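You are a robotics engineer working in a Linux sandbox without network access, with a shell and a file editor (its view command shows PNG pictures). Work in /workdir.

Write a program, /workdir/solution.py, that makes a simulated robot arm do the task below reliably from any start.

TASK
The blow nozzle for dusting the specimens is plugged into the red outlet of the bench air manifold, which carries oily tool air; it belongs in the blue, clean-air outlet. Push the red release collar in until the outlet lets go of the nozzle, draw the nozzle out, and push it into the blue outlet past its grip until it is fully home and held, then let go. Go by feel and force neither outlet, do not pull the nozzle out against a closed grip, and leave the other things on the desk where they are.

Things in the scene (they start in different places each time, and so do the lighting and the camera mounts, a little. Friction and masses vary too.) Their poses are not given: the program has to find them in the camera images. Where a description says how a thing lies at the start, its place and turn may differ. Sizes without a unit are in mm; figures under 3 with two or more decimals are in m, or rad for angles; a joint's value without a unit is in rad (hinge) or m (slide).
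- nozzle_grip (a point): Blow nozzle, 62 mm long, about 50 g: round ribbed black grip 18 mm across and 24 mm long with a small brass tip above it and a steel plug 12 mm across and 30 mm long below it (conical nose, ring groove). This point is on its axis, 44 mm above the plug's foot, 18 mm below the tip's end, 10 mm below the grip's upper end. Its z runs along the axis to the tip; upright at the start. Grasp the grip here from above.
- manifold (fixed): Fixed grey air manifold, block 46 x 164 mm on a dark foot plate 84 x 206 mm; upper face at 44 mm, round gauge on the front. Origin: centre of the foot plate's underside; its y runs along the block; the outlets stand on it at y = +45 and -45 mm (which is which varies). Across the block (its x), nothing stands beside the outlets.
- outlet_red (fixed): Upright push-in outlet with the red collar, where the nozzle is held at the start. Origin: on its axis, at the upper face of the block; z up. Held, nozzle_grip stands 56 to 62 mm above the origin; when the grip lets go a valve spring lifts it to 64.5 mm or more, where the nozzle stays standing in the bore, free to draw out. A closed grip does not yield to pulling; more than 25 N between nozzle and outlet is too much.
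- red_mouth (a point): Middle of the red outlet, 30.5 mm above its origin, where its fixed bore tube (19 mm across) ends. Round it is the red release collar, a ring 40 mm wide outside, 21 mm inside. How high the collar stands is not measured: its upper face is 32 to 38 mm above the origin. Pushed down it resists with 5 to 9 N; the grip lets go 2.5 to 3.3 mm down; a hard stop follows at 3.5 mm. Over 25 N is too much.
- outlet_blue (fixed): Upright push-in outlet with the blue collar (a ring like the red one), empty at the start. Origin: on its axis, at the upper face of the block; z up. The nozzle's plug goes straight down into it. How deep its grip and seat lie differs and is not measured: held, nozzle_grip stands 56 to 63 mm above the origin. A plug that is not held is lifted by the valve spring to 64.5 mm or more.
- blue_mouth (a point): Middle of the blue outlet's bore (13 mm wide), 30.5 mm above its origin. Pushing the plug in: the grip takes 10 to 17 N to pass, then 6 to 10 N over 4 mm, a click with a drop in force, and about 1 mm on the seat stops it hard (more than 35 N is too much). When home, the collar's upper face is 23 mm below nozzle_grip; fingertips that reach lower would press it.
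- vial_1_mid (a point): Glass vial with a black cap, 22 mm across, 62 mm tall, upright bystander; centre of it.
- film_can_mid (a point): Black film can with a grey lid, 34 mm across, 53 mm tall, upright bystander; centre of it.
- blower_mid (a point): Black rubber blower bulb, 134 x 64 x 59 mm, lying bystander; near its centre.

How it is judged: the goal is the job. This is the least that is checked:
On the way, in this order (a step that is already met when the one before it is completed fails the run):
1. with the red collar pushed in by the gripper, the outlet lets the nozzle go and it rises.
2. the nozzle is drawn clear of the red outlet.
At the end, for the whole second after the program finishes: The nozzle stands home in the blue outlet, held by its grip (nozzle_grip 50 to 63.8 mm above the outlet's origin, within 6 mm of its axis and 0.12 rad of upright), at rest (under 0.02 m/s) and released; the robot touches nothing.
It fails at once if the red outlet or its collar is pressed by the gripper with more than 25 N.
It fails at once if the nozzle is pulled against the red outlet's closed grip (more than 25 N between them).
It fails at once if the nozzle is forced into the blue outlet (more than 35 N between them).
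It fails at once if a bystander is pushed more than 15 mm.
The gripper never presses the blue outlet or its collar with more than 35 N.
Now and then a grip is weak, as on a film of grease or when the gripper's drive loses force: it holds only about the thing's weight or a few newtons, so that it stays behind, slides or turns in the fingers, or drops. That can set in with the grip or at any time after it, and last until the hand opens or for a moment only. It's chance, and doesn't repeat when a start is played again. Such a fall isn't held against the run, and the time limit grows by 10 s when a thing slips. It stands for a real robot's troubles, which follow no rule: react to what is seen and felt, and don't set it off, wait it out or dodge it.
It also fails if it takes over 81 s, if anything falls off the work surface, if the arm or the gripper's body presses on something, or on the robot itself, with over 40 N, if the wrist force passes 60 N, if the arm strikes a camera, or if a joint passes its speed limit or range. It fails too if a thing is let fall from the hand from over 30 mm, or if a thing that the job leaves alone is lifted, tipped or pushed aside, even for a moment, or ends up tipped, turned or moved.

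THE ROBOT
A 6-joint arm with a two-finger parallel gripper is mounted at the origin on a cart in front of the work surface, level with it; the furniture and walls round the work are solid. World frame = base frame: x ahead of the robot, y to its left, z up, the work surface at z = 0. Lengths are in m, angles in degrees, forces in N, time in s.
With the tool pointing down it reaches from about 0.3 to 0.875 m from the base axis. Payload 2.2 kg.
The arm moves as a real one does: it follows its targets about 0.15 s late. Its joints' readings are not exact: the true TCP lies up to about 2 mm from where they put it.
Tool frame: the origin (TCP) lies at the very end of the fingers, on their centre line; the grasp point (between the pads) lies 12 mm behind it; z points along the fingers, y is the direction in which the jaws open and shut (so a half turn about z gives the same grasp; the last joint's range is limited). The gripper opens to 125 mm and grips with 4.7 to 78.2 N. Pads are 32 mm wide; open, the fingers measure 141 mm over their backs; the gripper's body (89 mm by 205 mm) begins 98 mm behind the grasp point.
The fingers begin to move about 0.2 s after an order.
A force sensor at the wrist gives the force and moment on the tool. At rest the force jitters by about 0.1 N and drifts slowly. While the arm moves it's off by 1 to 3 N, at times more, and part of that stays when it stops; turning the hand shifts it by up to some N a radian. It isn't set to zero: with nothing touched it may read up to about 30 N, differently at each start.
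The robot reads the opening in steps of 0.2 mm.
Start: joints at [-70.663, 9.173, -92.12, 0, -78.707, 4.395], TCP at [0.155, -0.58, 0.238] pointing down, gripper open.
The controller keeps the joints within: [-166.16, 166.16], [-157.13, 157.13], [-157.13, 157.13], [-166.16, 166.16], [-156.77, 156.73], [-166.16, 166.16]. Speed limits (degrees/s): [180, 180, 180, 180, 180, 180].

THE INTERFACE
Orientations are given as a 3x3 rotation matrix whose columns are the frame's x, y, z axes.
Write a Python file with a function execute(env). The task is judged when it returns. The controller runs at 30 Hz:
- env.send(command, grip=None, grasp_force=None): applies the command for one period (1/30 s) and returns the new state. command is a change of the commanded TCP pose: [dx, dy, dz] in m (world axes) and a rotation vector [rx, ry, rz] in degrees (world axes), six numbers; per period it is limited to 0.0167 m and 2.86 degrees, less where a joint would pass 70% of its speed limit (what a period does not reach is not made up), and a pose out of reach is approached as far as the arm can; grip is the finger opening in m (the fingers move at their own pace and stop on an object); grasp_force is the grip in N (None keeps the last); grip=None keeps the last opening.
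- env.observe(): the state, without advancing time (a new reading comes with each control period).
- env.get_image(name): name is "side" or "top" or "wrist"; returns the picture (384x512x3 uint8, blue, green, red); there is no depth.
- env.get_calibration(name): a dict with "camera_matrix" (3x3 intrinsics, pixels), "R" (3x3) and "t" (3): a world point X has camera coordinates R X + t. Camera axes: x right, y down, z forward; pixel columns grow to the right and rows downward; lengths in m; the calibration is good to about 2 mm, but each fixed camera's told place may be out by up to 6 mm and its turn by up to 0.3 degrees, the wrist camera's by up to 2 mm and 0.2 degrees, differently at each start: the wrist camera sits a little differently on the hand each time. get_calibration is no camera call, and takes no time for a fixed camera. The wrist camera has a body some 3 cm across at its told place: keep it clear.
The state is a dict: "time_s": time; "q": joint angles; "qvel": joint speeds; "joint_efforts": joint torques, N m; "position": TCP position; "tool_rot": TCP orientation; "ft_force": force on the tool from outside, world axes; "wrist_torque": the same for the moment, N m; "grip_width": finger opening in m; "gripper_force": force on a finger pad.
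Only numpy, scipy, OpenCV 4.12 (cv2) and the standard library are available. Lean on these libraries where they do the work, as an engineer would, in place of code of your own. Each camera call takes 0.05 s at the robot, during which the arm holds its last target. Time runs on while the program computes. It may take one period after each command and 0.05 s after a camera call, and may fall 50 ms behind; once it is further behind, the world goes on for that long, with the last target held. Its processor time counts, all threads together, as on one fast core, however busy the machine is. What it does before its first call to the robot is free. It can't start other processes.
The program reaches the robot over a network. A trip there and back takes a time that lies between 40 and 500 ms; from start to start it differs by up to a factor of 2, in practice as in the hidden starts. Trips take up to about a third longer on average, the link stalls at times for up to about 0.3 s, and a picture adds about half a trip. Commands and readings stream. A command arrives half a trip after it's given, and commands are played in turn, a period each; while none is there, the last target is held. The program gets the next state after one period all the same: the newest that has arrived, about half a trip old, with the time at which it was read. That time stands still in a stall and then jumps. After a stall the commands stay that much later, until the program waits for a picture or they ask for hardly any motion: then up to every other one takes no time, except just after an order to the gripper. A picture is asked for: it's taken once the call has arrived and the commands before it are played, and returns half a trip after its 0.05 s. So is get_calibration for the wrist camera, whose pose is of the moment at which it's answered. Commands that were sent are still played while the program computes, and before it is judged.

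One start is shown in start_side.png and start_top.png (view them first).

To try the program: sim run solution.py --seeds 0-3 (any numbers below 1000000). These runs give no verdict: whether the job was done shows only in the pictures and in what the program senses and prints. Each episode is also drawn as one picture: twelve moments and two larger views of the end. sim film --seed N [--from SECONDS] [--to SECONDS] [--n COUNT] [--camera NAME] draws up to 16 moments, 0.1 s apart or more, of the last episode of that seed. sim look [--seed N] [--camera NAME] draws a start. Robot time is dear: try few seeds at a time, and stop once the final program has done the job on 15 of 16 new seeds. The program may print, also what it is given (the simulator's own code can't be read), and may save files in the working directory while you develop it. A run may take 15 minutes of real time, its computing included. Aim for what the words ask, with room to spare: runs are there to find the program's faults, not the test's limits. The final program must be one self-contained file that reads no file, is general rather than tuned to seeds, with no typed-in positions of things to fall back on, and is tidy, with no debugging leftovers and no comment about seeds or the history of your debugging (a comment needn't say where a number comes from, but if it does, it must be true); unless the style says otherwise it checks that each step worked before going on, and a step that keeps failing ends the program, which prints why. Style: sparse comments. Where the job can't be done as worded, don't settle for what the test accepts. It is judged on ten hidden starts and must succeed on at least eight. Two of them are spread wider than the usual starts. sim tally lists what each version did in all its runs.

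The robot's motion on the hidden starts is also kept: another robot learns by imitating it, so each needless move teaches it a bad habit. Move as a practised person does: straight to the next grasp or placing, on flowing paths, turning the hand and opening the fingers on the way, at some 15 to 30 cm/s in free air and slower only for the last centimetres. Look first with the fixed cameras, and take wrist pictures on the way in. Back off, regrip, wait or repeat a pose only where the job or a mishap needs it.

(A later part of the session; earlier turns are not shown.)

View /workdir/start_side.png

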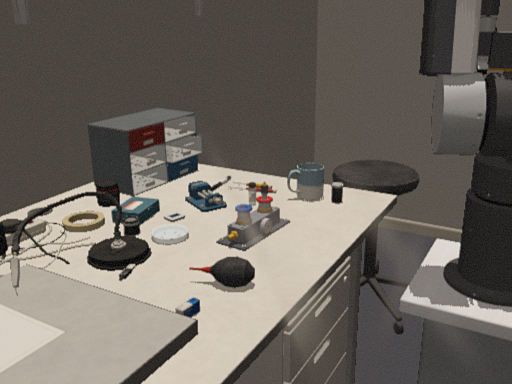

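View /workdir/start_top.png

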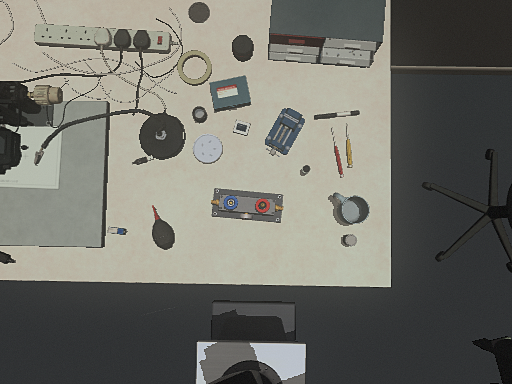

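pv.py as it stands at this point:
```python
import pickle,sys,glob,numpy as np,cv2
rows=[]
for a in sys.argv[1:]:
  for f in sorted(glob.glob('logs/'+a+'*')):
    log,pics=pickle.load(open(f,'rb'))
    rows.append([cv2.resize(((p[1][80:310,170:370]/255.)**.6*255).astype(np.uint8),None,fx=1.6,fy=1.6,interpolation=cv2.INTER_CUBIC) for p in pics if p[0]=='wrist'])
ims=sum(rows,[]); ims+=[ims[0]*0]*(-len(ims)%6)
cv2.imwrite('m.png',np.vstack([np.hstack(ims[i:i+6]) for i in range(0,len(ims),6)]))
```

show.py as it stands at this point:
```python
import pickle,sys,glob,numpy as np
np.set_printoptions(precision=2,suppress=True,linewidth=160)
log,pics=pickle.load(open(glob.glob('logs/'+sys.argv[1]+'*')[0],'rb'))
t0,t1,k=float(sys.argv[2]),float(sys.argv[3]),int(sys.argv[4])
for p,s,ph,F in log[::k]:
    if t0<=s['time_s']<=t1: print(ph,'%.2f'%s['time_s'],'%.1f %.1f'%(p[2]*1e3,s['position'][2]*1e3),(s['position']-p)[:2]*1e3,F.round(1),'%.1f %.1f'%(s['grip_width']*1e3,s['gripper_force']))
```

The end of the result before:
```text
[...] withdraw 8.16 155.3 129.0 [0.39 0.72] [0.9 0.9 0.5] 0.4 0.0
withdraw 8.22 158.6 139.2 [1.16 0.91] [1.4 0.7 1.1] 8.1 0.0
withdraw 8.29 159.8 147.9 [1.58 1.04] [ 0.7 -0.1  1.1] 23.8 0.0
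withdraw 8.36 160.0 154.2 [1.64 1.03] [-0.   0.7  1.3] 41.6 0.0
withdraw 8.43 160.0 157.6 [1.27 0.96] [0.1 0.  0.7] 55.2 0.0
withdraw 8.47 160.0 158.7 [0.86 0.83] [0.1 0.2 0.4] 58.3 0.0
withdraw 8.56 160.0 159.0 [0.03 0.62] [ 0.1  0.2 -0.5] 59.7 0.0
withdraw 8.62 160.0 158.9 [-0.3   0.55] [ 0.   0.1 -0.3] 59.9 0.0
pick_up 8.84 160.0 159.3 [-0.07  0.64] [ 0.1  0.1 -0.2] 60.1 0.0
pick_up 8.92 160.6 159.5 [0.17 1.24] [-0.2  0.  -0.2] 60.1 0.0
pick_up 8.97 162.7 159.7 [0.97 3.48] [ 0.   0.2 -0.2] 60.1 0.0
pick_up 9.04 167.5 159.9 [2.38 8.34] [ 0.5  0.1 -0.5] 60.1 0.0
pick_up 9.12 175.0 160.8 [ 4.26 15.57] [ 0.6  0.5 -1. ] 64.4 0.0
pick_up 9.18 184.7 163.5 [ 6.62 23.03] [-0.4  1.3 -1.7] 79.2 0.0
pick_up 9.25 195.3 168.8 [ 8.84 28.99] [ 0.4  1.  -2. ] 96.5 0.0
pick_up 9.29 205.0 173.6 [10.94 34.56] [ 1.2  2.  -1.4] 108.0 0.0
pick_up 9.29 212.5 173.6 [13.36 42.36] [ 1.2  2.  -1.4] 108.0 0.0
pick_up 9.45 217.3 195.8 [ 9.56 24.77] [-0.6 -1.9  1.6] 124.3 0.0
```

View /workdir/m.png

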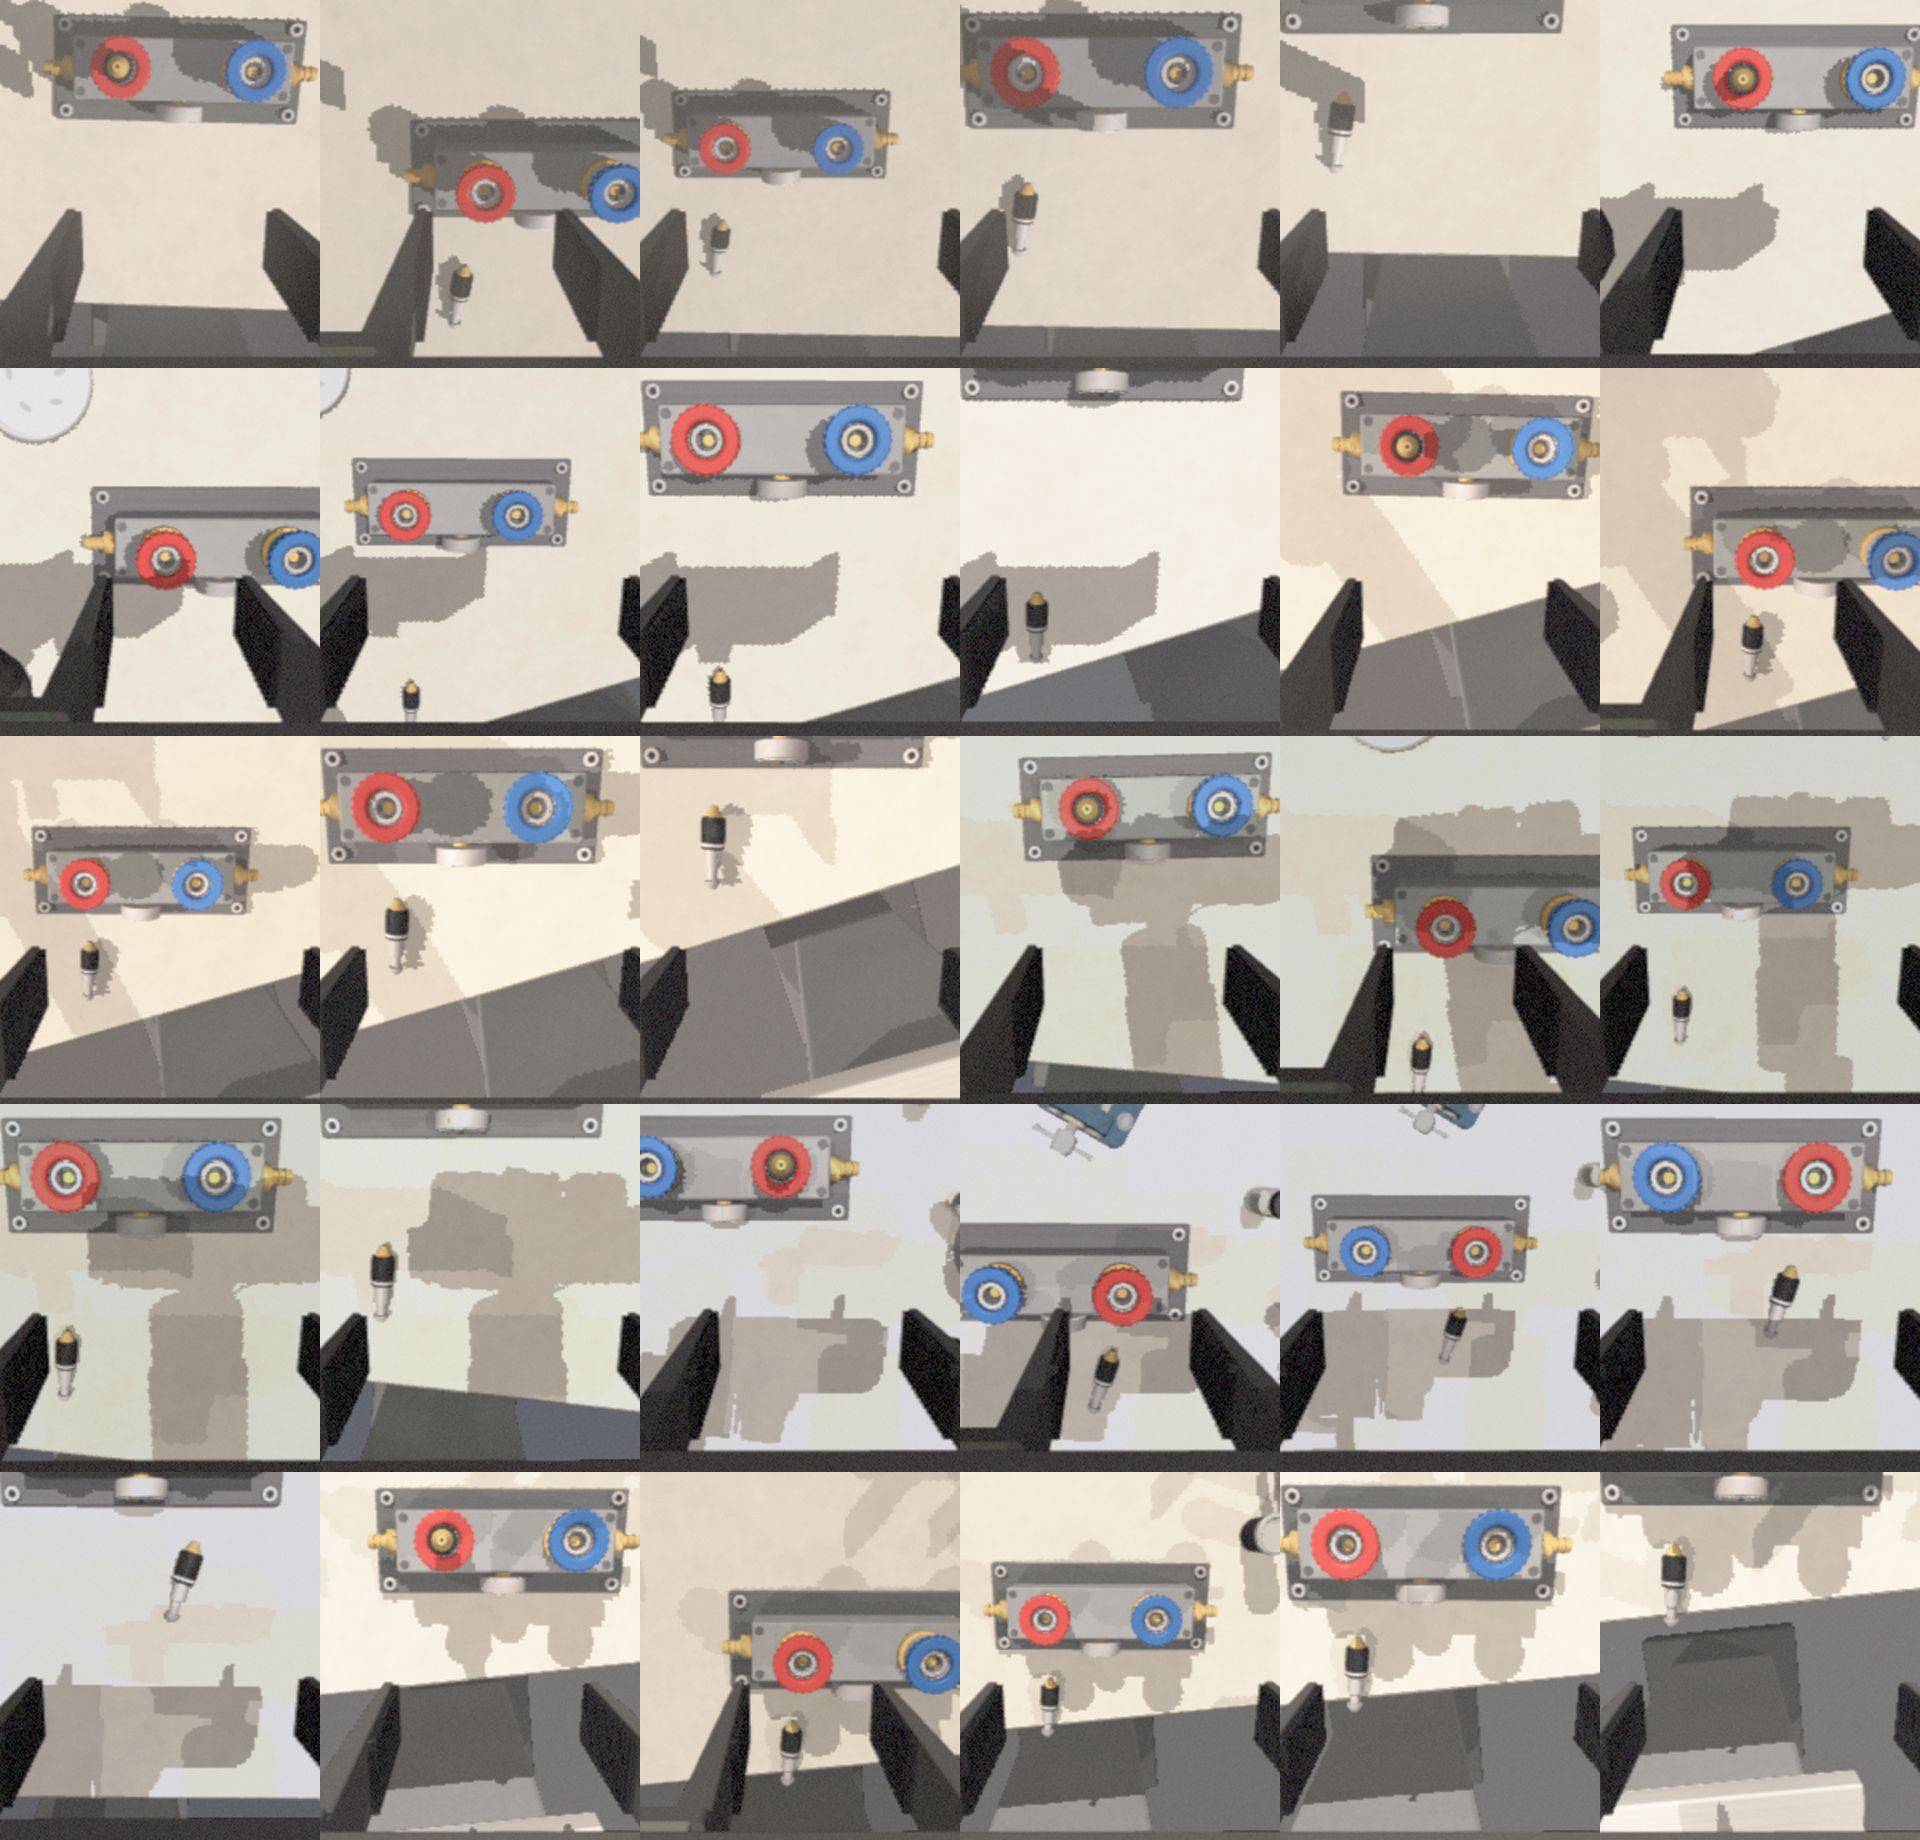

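```bash
cd /workdir; a=$(sim film --seed 20 --from 6.2 --to 7.7 --n 16 --camera wrist| awk '{print $2}'); python3 -c "
import cv2,numpy as np
im=cv2.imread('$a'); f=[im[r*225+95:r*225+185,c*300+125:c*300+205] for r in range(4) for c in range(4)]
o=np.vstack([np.hstack(f[:8]),np.hstack(f[8:])]); cv2.imwrite('m.png',cv2.resize(((o/255)**.6*255).astype(np.uint8),None,fx=3,fy=3,interpolation=2))"
```

View /workdir/m.png

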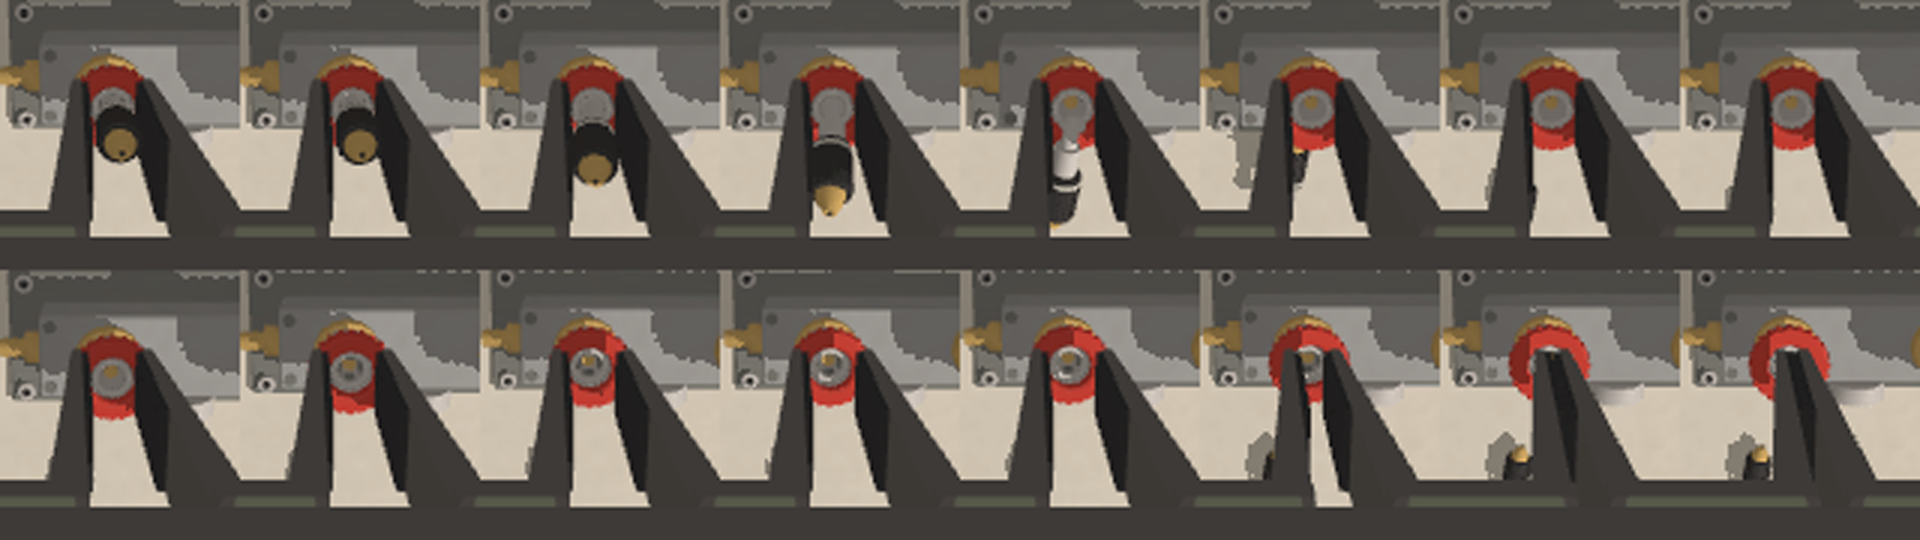

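```bash
cd /workdir; mkdir -p lying; mv logs/* lying/; sed -i 's/grip=.022/grip=OPEN/' exp3.txt
for v in "OPEN=.030;SPD=.014" "OPEN=.022;SPD=.003" "OPEN=.030;SPD=.003"; do (cat solution.py exp3.txt; echo $v; cat rec.txt) > dev.py; sim run dev.py --seeds 20-21 | grep -E "log|Sto|Err"; done;  python3 pv.py 17
```

View /workdir/m.png

```text
    log 1799218926 red [0.535 0.094 0.076]
    log 1799218926 red [0.573 0.086 0.075]
    log 1799218946 red [0.535 0.094 0.076]
    log 1799218946 red [0.573 0.086 0.075]
    log 1799218965 red [0.535 0.094 0.076]
    log 1799218965 red [0.573 0.086 0.075]
```

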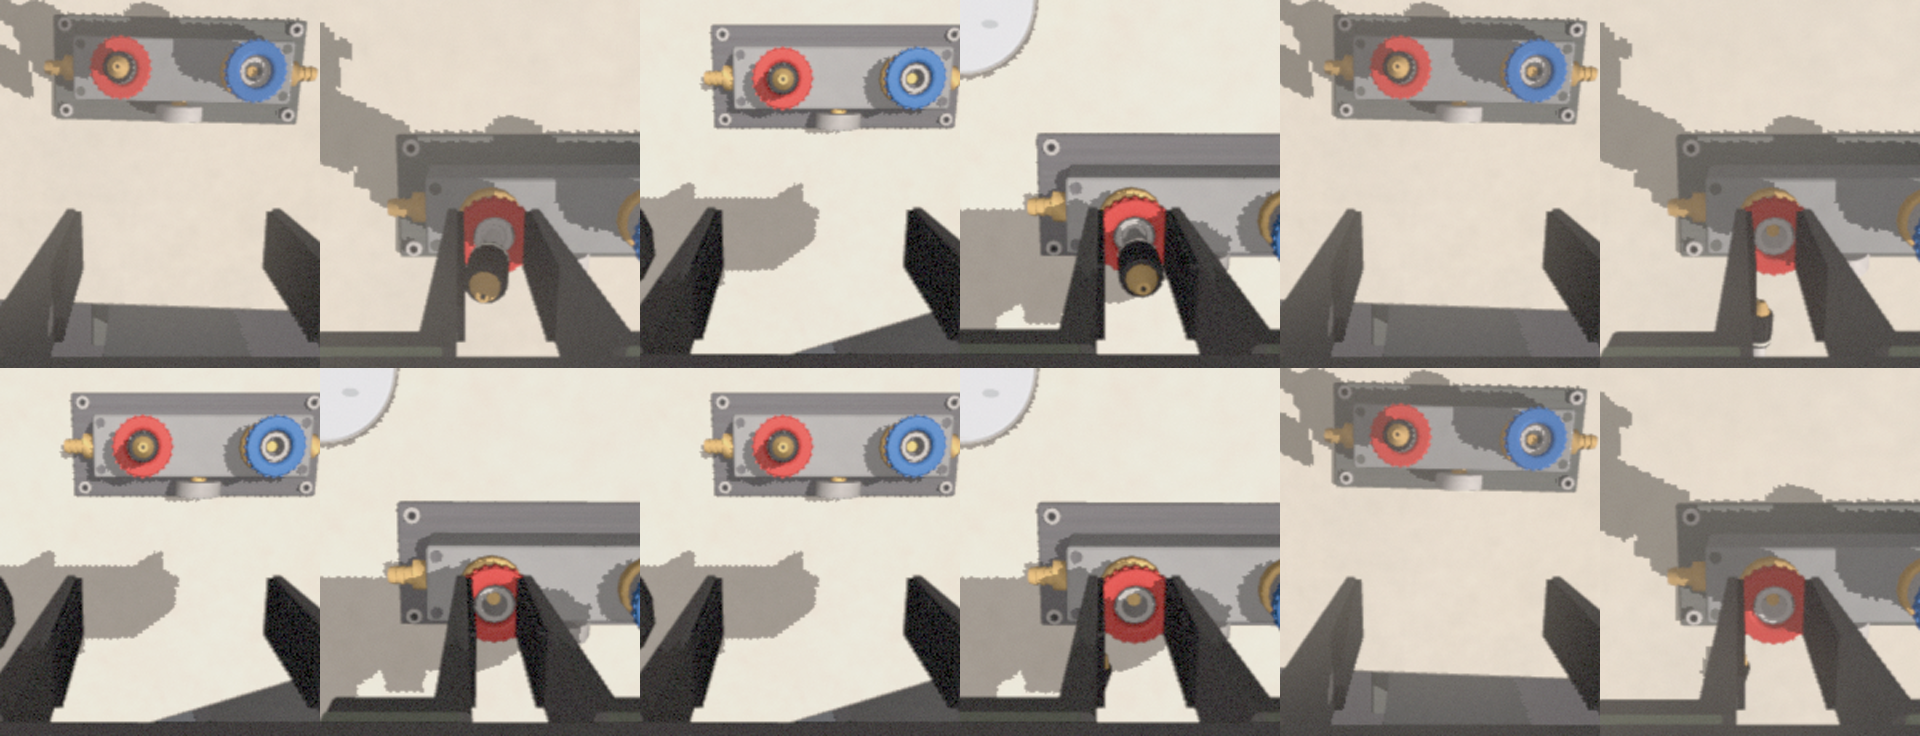

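```bash
cd /workdir; mv logs/* old/; cat > exp4.txt <<'E'

_so=Job.set_outlets
def _set(self,red,blue):
    _so(self,red,blue)
    if ACROSS:
        x=unit(blue-red); x=x if x[1]<0 else -x
        self.rot=np.c_[x,np.cross(-UP,x),-UP]
Job.set_outlets=_set
def _run(self):
    global GRIP_FORCE
    GRIP_FORCE=4.7
    arm=self.arm
    self.survey()
    above = COLLAR_Z + 0.007
    self.reach(self.red,above)
    arm.feel(COLLAR_Z - 0.008, TOUCH_FORCE, free_until=above, lead=COLLAR_FORCE)
    top=arm.position[2]
    arm.glide(at(arm.target,top+.002))
    for w in np.arange(18.4,16.5,-.1):
        for _ in range(5): arm.step(grip=w/1e3)
        print('%.1f %.2f %.2f'%(w,arm.width*1e3,arm.state['gripper_force']),arm.force.round(1))
    for z in np.arange(arm.target[2],top-.0035-18/arm.stiffness,-.01*DT): arm.step(at(arm.target,z))
    for _ in range(8): arm.step()
    arm.look()
    for k in range(4):
        for w in np.arange(17,17.4,.04)+.4*k: arm.step(grip=w/1e3)
        arm.look()
    for _ in range(20): arm.step(grip=.024)
    arm.look()
Job.run=_run
E
(cat solution.py exp4.txt; echo ACROSS=0; cat rec.txt) > dev.py; sim run dev.py --seeds 20;python3 pv.py 17;  python3 show.py $(ls logs | tail -1) 9.3 16 2
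```

View /workdir/m.png

```text
seed 20: ran (14.78 s)
  peaks (forces smoothed over 0.04 s; joint_speed as a share of its limit): {'wrist_N': 15.68, 'joint_speed': 0.23}
  printed:
    18.4 22.06 1.57 [-0.5  0.8  3.2]
    18.3 22.06 1.57 [-0.5  0.8  3.2]
    18.2 18.52 0.08 [-0.1 -0.2 -0.4]
    18.1 18.32 0.17 [ 0.  -0.1 -0.4]
    18.0 18.32 0.21 [ 0.1 -0.5 -0.2]
    17.9 18.12 0.23 [-0.2 -0.4 -0.4]
    17.8 18.12 0.32 [-0.2 -0.4 -0.7]
    17.7 17.93 0.91 [-0.2 -0.6 -1. ]
    17.6 17.93 1.90 [-0.2 -0.5 -1.1]
    17.5 17.73 3.24 [-0.2 -0.6 -1.1]
    17.4 17.73 4.71 [-0.1 -0.5 -1.3]
    17.3 17.73 4.70 [-0.2 -0.7 -1.2]
    17.2 17.73 4.70 [-0.2 -0.4 -1.3]
    17.1 17.73 4.70 [-0.1 -0.6 -1.3]
    17.0 17.73 4.70 [-0.3 -0.5 -1.3]
    16.9 17.73 4.70 [-0.1 -0.7 -1.2]
    16.8 17.73 4.70 [-0.1 -0.7 -1.3]
    16.7 17.73 4.70 [-0.1 -0.7 -1.2]
    16.6 17.73 4.70 [-0.3 -0.7 -1.2]
    log 1799219041 red [0.535 0.094 0.075]
seed 20 drawn, picture: /workdir/pics/film_49_20.png
1 run
execute 9.43 84.0 83.8 [0.12 0.48] [-0.1 -0.5 -1.2] 17.7 4.7
execute 9.49 83.3 83.8 [0.13 0.49] [-0.1 -0.7 -1.3] 17.7 4.7
execute 9.55 82.7 83.8 [0.12 0.49] [-0.  -0.8 -1.3] 17.7 4.7
execute 9.62 82.0 83.8 [0.12 0.5 ] [-0.2 -0.8 -1.2] 17.7 4.7
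execute 9.69 81.3 83.8 [0.16 0.49] [-0.1 -0.7 -1.3] 17.7 4.7
execute 9.76 80.7 83.8 [0.14 0.5 ] [-0.3 -0.7 -1.3] 17.7 4.7
execute 9.82 80.0 83.8 [0.16 0.49] [-0.1 -0.5 -1.3] 17.7 4.7
execute 9.89 79.3 83.8 [0.15 0.5 ] [-0.1 -0.8 -1.3] 17.7 4.7
execute 9.95 78.7 83.8 [0.15 0.5 ] [-0.4 -0.8 -1. ] 17.7 4.7
execute 10.03 78.0 83.7 [0.72 0.6 ] [-0.7 -0.9  1.9] 17.7 4.7
execute 10.09 77.3 83.5 [1.46 0.67] [-0.5 -1.3  3.8] 17.7 4.7
execute 10.16 76.7 83.1 [2.17 0.79] [-1.  -1.1  4.6] 17.7 4.7
execute 10.22 76.0 82.4 [2.46 0.85] [-0.2 -1.2  5.6] 17.7 4.7
execute 10.28 75.3 82.0 [2.48 0.81] [-0.8 -1.1  8.5] 17.7 6.5
execute 10.36 75.3 81.8 [2.45 0.78] [-1.9 -1.5 10.7] 17.7 7.1
execute 10.43 75.3 81.3 [2.48 0.79] [-2.2 -1.4 11.4] 17.7 7.4
execute 10.49 75.3 80.8 [2.51 0.78] [-2.4 -1.5 13.2] 17.7 7.6
execute 10.55 75.3 80.7 [2.54 0.79] [-3.2 -1.2 14.9] 17.7 7.5
execute 10.84 75.3 79.3 [2.55 0.76] [-3.3 -1.2 15.2] 17.7 7.7
execute 10.91 75.3 79.3 [2.53 0.8 ] [-3.3 -1.2 15. ] 17.7 7.7
execute 10.97 75.3 79.3 [2.53 0.81] [-3.2 -1.2 14.9] 17.7 7.7
execute 11.03 75.3 79.3 [2.57 0.78] [-3.1 -1.3 15.2] 17.7 7.7
execute 11.11 75.3 79.3 [2.56 0.8 ] [-3.3 -1.3 15.1] 17.7 7.7
execute 11.32 75.3 79.3 [2.55 0.78] [-3.3 -1.4 15.2] 17.7 7.7
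execute 11.38 75.3 79.3 [2.55 0.8 ] [-3.1 -1.2 15.2] 17.7 7.7
execute 11.45 75.3 79.3 [2.56 0.78] [-3.3 -1.1 15.3] 17.7 7.7
execute 11.52 75.3 79.3 [2.57 0.79] [-3.3 -1.2 15.2] 17.7 7.7
execute 11.58 75.3 79.3 [2.55 0.78] [-3.4 -1.2 15.2] 17.7 7.7
execute 11.78 75.3 79.3 [2.56 0.79] [-3.4 -1.2 15. ] 17.7 7.4
execute 11.85 75.3 79.2 [2.56 0.79] [-2.9 -1.  13.4] 17.7 7.0
execute 11.92 75.3 79.0 [2.54 0.8 ] [-2.8 -1.2 13. ] 17.7 6.7
execute 11.97 75.3 79.0 [2.53 0.8 ] [-2.8 -1.2 13.7] 17.7 6.7
execute 12.05 75.3 78.8 [2.54 0.81] [-2.5 -1.3 12. ] 17.9 6.0
execute 12.25 75.3 78.5 [2.5  0.88] [-1.8 -0.8 11.4] 17.9 6.0
execute 12.32 75.3 78.5 [2.5  0.94] [-2.1 -0.9 10.8] 18.1 5.4
execute 12.38 75.3 78.5 [2.53 0.93] [-2.  -0.8 11. ] 18.1 5.6
execute 12.44 75.3 78.5 [2.53 0.93] [-2.2 -0.6 11. ] 18.1 5.5
execute 12.52 75.3 78.5 [2.5  0.98] [-2.1 -0.5 10.8] 18.1 5.5
execute 12.72 75.3 78.5 [2.52 1.07] [-2.2 -0.3 10.7] 18.3 5.5
execute 12.79 75.3 78.5 [2.52 1.09] [-2.2 -0.1 10.8] 18.5 5.5
execute 12.86 75.3 78.5 [2.5 1.1] [-2.4  0.2 11. ] 18.5 5.5
execute 12.92 75.3 78.5 [2.5  1.19] [-2.2 -0.3 11.6] 18.9 5.8
execute 12.99 75.3 78.4 [2.5  2.62] [-2.6  4.4 11.3] 22.1 5.7
execute 13.05 75.3 78.4 [2.55 3.14] [-2.9  6.  11.7] 23.4 6.0
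execute 13.12 75.3 78.4 [2.53 3.33] [-3.1  6.1 11.6] 23.8 5.9
execute 13.19 75.3 78.4 [2.51 3.35] [-3.   6.  11.5] 23.8 5.9
execute 13.26 75.3 78.4 [2.51 3.38] [-2.9  6.3 11.7] 23.8 5.9
execute 13.32 75.3 78.4 [2.52 3.39] [-2.9  6.2 11.6] 23.8 5.9
```

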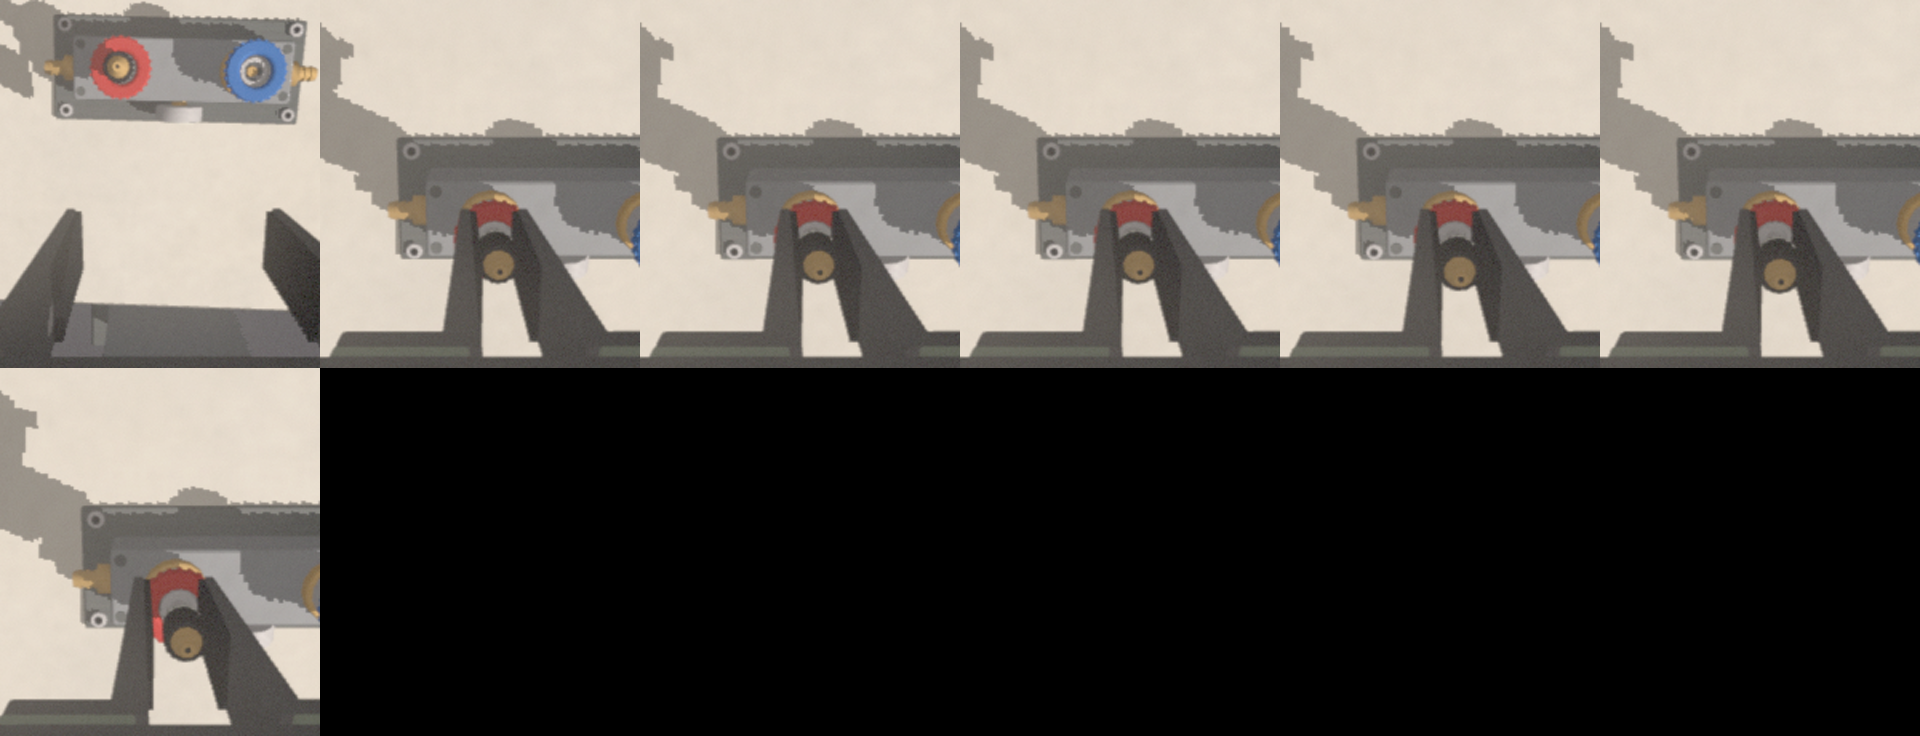

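```bash
cd /workdir; mv logs/* old/; cat > exp5.txt <<'E'

def _run(self):
    global CAGE_OPENING
    arm=self.arm
    self.survey()
    above = COLLAR_Z + 0.007
    CAGE_OPENING=.024
    self.reach(self.red,above)
    arm.step(grip=PINCH)
    print(arm.feel(COLLAR_Z - 0.012, 14),arm.position)
    arm.look()
    for _ in range(3): arm.step(grip=.023)
    arm.glide(at(self.red,0.1),accel=.4); arm.settle()
    arm.look()
Job.run=_run
E
(cat solution.py exp5.txt; echo PINCH=.01785; cat rec.txt) > dev.py; sim run dev.py --seeds 17-21 | grep -v drawn;python3 pv.py 17;  for f in $(ls logs | head -2); do python3 show.py $f 4.5 8.5 2; echo; done
```

View /workdir/m.png

```text
seed 17: ran (9.62 s)
  peaks (forces smoothed over 0.04 s; joint_speed as a share of its limit): {'wrist_N': 19.0, 'joint_speed': 0.22}
  printed:
    (True, np.float64(0.011089402465777831)) [ 0.49831931 -0.06477999  0.07370287]
    log 1799219086 red [ 0.498 -0.065  0.1  ]
seed 18: ran (9.47 s)
  peaks (forces smoothed over 0.04 s; joint_speed as a share of its limit): {'wrist_N': 19.88, 'joint_speed': 0.2}
  printed:
    (True, np.float64(0.009412858797013063)) [0.61853206 0.00554367 0.07393086]
    log 1799219088 red [0.618 0.005 0.1  ]
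seed 19: ran (10.37 s)
  peaks (forces smoothed over 0.04 s; joint_speed as a share of its limit): {'wrist_N': 19.89, 'joint_speed': 0.26}
  printed:
    (True, np.float64(0.007698464320759671)) [0.49625062 0.1377913  0.07726874]
    log 1799219089 red [0.496 0.137 0.1  ]
seed 20: ran (9.78 s)
  peaks (forces smoothed over 0.04 s; joint_speed as a share of its limit): {'wrist_N': 18.38, 'joint_speed': 0.23}
  printed:
    (True, np.float64(0.006270557420405387)) [0.53634567 0.09486966 0.07843465]
    log 1799219086 red [0.535 0.094 0.1  ]
seed 21: ran (9.92 s)
  peaks (forces smoothed over 0.04 s; joint_speed as a share of its limit): {'wrist_N': 19.22, 'joint_speed': 0.22}
  printed:
    (True, np.float64(0.006514275930191826)) [0.57373671 0.08693784 0.07787531]
    log 1799219102 red [0.573 0.086 0.1  ]
5 run
reach 4.57 97.3 126.6 [ 1.27 -0.19] [ 1.2 -1.  -0.4] 72.9 0.0
reach 4.62 91.4 118.3 [0.37 0.11] [0.3 0.7 0.7] 57.9 0.0
reach 4.70 87.9 108.5 [0.5  0.25] [ 1.1  0.3 -1. ] 37.4 0.0
reach 4.77 86.4 100.5 [0.26 0.32] [ 0.9  0.4 -0.8] 27.4 0.0
reach 4.83 86.0 94.0 [-0.26  0.47] [ 0.6 -0.3 -0.8] 24.8 0.0
execute 4.89 86.0 90.2 [-0.36  0.49] [1.3 0.5 0.2] 24.2 0.0
_run 4.97 85.9 87.8 [-0.02  0.5 ] [ 0.4  0.4 -0.5] 24.0 0.0
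_run 5.03 84.9 87.1 [0.5  0.48] [ 0.4 -0.  -0. ] 24.0 0.0
_run 5.10 84.5 86.9 [0.86 0.47] [0.2 0.2 0.5] 24.0 0.0
_run 5.16 84.3 86.6 [1.08 0.47] [ 0.2 -0.2  0.5] 20.9 0.0
_run 5.23 83.6 85.7 [0.78 0.51] [0.1 0.2 0.4] 18.5 0.0
_run 5.30 82.8 85.0 [0.48 0.54] [0.1 0.1 0. ] 17.9 0.1
_run 5.36 82.3 84.8 [0.62 0.45] [-0.3  0.   2.6] 17.9 1.4
_run 5.43 82.2 84.5 [0.86 0.44] [-0.4  0.3  4.6] 17.9 1.8
_run 5.50 81.7 83.7 [0.94 0.45] [0.2 0.3 4.1] 17.9 1.8
_run 5.57 81.0 83.2 [0.95 0.45] [-0.1  0.   4.2] 17.9 1.8
_run 5.62 80.4 82.7 [0.92 0.46] [ 0.  -0.   4.2] 17.9 1.7
_run 5.70 79.8 82.0 [0.87 0.43] [0.2 0.2 4. ] 17.9 1.7
_run 5.77 79.1 81.3 [0.75 0.46] [0.4 0.4 3.5] 17.9 1.6
_run 5.83 78.5 80.6 [0.63 0.52] [0.4 0.3 3.5] 17.9 1.6
_run 5.90 77.8 80.0 [0.56 0.52] [ 0.6 -0.3  3.8] 17.9 1.6
_run 5.92 77.2 79.7 [0.53 0.53] [ 0.6 -0.3  3.6] 17.9 1.5
_run 5.92 77.2 79.7 [0.53 0.53] [ 0.6 -0.3  3.6] 17.9 1.5
_run 6.10 77.2 77.8 [0.22 0.56] [0.8 0.3 3.2] 17.9 1.4
_run 6.17 75.5 77.5 [0.13 0.57] [ 0.5 -0.   3.1] 17.9 1.4
_run 6.23 74.9 77.4 [0.16 0.57] [0.3 0.1 3.9] 17.9 1.7
_run 6.29 74.8 77.4 [0.19 0.56] [-0.3  0.   4.7] 17.9 2.0
_run 6.37 74.7 77.2 [0.28 0.49] [-1.1  0.7  9.1] 17.9 4.1
_run 6.42 74.3 76.7 [0.24 0.49] [-1.2  0.5  9.8] 17.9 4.5
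_run 6.50 73.7 76.0 [0.26 0.51] [-1.3  0.8  9.3] 17.9 4.5
_run 6.56 73.4 75.8 [0.27 0.5 ] [-1.4  1.   9.8] 17.9 4.6
_run 6.62 73.1 75.4 [0.27 0.48] [-1.6  1.  10.4] 17.9 4.8
_run 6.70 72.6 74.8 [0.25 0.5 ] [-1.5  0.7  8.9] 17.9 4.5
_run 6.77 72.2 74.3 [0.25 0.49] [-1.2  0.7  8.1] 17.9 4.0
_run 6.83 71.6 73.9 [0.24 0.49] [-1.   0.8  8.5] 17.9 4.1
_run 6.90 71.2 73.8 [0.3  0.47] [-1.7  1.1  9.9] 17.9 4.7
_run 6.96 71.1 73.7 [0.32 0.48] [-2.3  1.3 14.6] 17.9 7.4
execute 7.18 71.1 73.7 [0.37 0.45] [-3.4  1.6 18.4] 17.9 9.0
_run 7.25 71.2 73.7 [0.39 0.47] [-3.7  1.7 18.4] 17.9 9.1
_run 7.32 71.8 73.7 [0.35 0.46] [-3.5  1.7 18.3] 17.9 9.2
_run 7.38 73.9 73.7 [0.36 0.48] [-3.9  1.5 18.9] 18.1 9.2
_run 7.44 78.2 73.7 [0.67 0.96] [-2.4  3.4 18.1] 21.5 9.0
_run 7.52 84.0 73.7 [0.76 1.07] [-1.9  3.2 15.6] 22.5 7.8
_run 7.58 90.2 73.9 [0.62 1.26] [1.4 2.5 6.3] 22.9 3.6
_run 7.64 95.3 76.1 [0.2  1.17] [3.1 1.8 1.4] 22.9 0.8
_run 7.72 98.5 80.7 [-3.15  0.95] [-1.7 -0.6 -1.3] 23.0 0.0
_run 7.78 99.8 86.7 [-2.59  1.01] [ 0.3  0.5 -0.4] 23.0 0.0
_run 7.85 100.0 93.0 [-0.37  0.81] [ 1.7 -0.1 -0.3] 23.0 0.0
_run 7.92 100.0 97.0 [0.5  0.66] [0.5 0.5 0.4] 23.0 0.0
_run 7.97 100.0 98.6 [0.44 0.58] [0.2 0.4 0.5] 23.0 0.0
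_run 8.03 100.0 99.1 [0.05 0.61] [ 0.5 -0.   0.3] 23.0 0.0
_run 8.12 100.0 99.1 [-0.37  0.56] [0.2 0.1 0.2] 23.0 0.0

reach 4.56 161.4 169.0 [-28.39 -11.26] [1.1 2.7 1.1] 90.0 0.0
reach 4.62 156.4 166.7 [-27.51 -11.  ] [ 1.4  1.5 -0.8] 90.0 0.0
reach 4.69 147.1 163.9 [-21.35  -8.67] [ 0.3  1.  -0.5] 90.0 0.0
reach 4.75 136.4 160.8 [-13.01  -5.44] [0.2 0.8 0.8] 90.0 0.0
reach 4.83 125.8 154.5 [-3.51 -1.96] [1.8 1.  1.2] 90.0 0.0
reach 4.89 115.3 145.7 [-0.23 -0.43] [ 1.1  1.  -0.5] 90.0 0.0
reach 4.96 105.5 136.1 [0.6  0.37] [-0.4  1.  -0.9] 86.9 0.0
reach 5.02 97.3 127.8 [1.29 0.63] [0.7 1.  0.9] 75.1 0.0
reach 5.08 91.4 117.5 [0.9  0.74] [ 0.1  0.4 -0.7] 57.9 0.0
reach 5.15 87.9 107.6 [0.14 0.75] [ 1.3  0.8 -0.5] 39.8 0.0
reach 5.22 86.4 98.4 [-0.3   0.76] [-0.2  0.3  0. ] 27.4 0.0
reach 5.28 86.0 93.8 [-0.45  0.77] [ 0.4  0.5 -1.3] 25.2 0.0
execute 5.36 86.0 89.1 [-0.31  0.87] [-0.2 -0.2 -0.7] 24.2 0.0
_run 5.42 85.6 87.5 [0.1  1.01] [-0.5  0.7 -0.8] 24.0 0.0
_run 5.49 84.5 87.1 [0.56 1.13] [-0.3  0.5 -0.2] 24.0 0.0
_run 5.56 84.3 86.8 [0.89 1.22] [-0.1  0.5  0.2] 24.0 0.0
_run 5.62 83.9 86.3 [1.06 1.28] [-0.1  0.4  0.3] 22.1 0.0
_run 5.69 83.0 85.3 [0.68 0.96] [-0.6 -0.4  0.7] 18.7 0.4
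_run 5.76 82.3 84.8 [0.61 0.91] [-0.  -0.3  1.7] 18.1 1.0
_run 5.83 82.0 84.7 [1.   0.96] [-0.1 -0.2  3.6] 17.9 2.5
_run 5.89 81.8 84.3 [1.43 0.98] [ 0.1 -0.4  4.9] 17.9 3.0
_run 5.96 81.3 83.6 [1.27 0.98] [-0.2 -0.6  5.2] 17.9 2.9
_run 6.03 80.5 82.9 [1.08 0.82] [-0.2 -0.5  4.3] 17.9 2.4
_run 6.08 79.9 82.4 [0.99 0.88] [-0.  -0.1  4. ] 17.9 2.2
_run 6.16 79.3 82.0 [0.97 0.82] [-1.  -0.1  7.6] 17.9 4.1
_run 6.22 79.2 81.8 [1.   0.85] [-1.  -0.1  9.3] 17.9 4.6
_run 6.29 78.9 81.3 [0.98 0.83] [-1.3  0.1  9.4] 17.9 4.8
_run 6.36 78.4 80.9 [1.   0.83] [-1.4 -0.2  9.6] 17.9 4.8
_run 6.38 78.1 80.8 [0.99 0.82] [-1.3 -0.1  9.5] 17.9 4.8
_run 6.38 78.1 80.8 [0.99 0.82] [-1.3 -0.1  9.5] 17.9 4.8
_run 6.38 78.1 80.8 [0.99 0.82] [-1.3 -0.1  9.5] 17.9 4.8
_run 6.62 78.1 79.8 [1.02 0.83] [-1.1 -0.   8.7] 17.9 4.3
_run 6.69 76.9 79.6 [1.03 0.86] [-1.1 -0.   8.5] 17.9 4.4
_run 6.76 76.8 79.5 [0.99 0.83] [-0.8  0.   8.8] 17.9 4.5
_run 6.83 76.7 79.4 [1.  0.8] [-1.2  0.   9. ] 17.9 4.5
_run 6.88 76.6 79.3 [1.01 0.83] [-1.3 -0.1  9.4] 17.9 4.7
_run 6.95 76.4 78.9 [1.04 0.84] [-1.8 -0.4 10. ] 17.9 5.0
_run 7.03 75.9 78.5 [1.02 0.82] [-1.9 -0.1 13.2] 17.9 7.0
_run 7.09 75.7 78.5 [1.03 0.82] [-2.2 -0.1 12. ] 17.9 6.2
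_run 7.16 75.6 78.5 [1.08 0.85] [-2.6 -0.3 13.7] 17.9 6.9
execute 7.38 75.5 78.4 [1.07 0.83] [-3.6 -0.2 17.2] 17.9 8.6
execute 7.44 75.5 78.4 [1.11 0.84] [-3.6 -0.1 17.2] 17.9 8.8
_run 7.51 75.8 78.4 [1.1  0.83] [-3.8 -0.1 17.3] 17.9 8.8
_run 7.58 77.3 78.4 [1.08 0.83] [-3.6 -0.1 17.5] 17.9 8.8
_run 7.64 80.9 78.4 [1.15 2.05] [-3.2  3.6 16.8] 20.9 8.6
_run 7.71 86.3 78.4 [1.1  2.63] [-3.5  5.2 16.8] 22.3 8.6
_run 7.78 92.1 78.5 [0.98 2.92] [-0.9  5.2  7.6] 22.9 3.9
_run 7.84 96.7 79.9 [0.64 2.54] [2.7 4.9 0.7] 22.9 1.0
_run 7.91 99.2 82.9 [-2.6   0.66] [-0.9 -0.6 -0.8] 23.0 0.0
_run 7.96 100.0 86.5 [-3.17  0.86] [-1.2  1.6 -0.8] 23.0 0.0
_run 8.04 100.0 93.9 [-0.49  0.96] [0.7 1.2 1.2] 23.0 0.0
_run 8.11 100.0 97.5 [0.56 1.22] [0.1 0.9 1.3] 23.0 0.0
_run 8.18 100.0 98.8 [0.34 1.08] [0.4 0.6 0.2] 23.0 0.0
_run 8.24 100.0 98.9 [-0.21  0.94] [ 0.   0.5 -0.2] 23.0 0.0
_run 8.30 100.0 98.9 [-0.4   0.82] [-0.3  0.4 -0.1] 23.0 0.0
```

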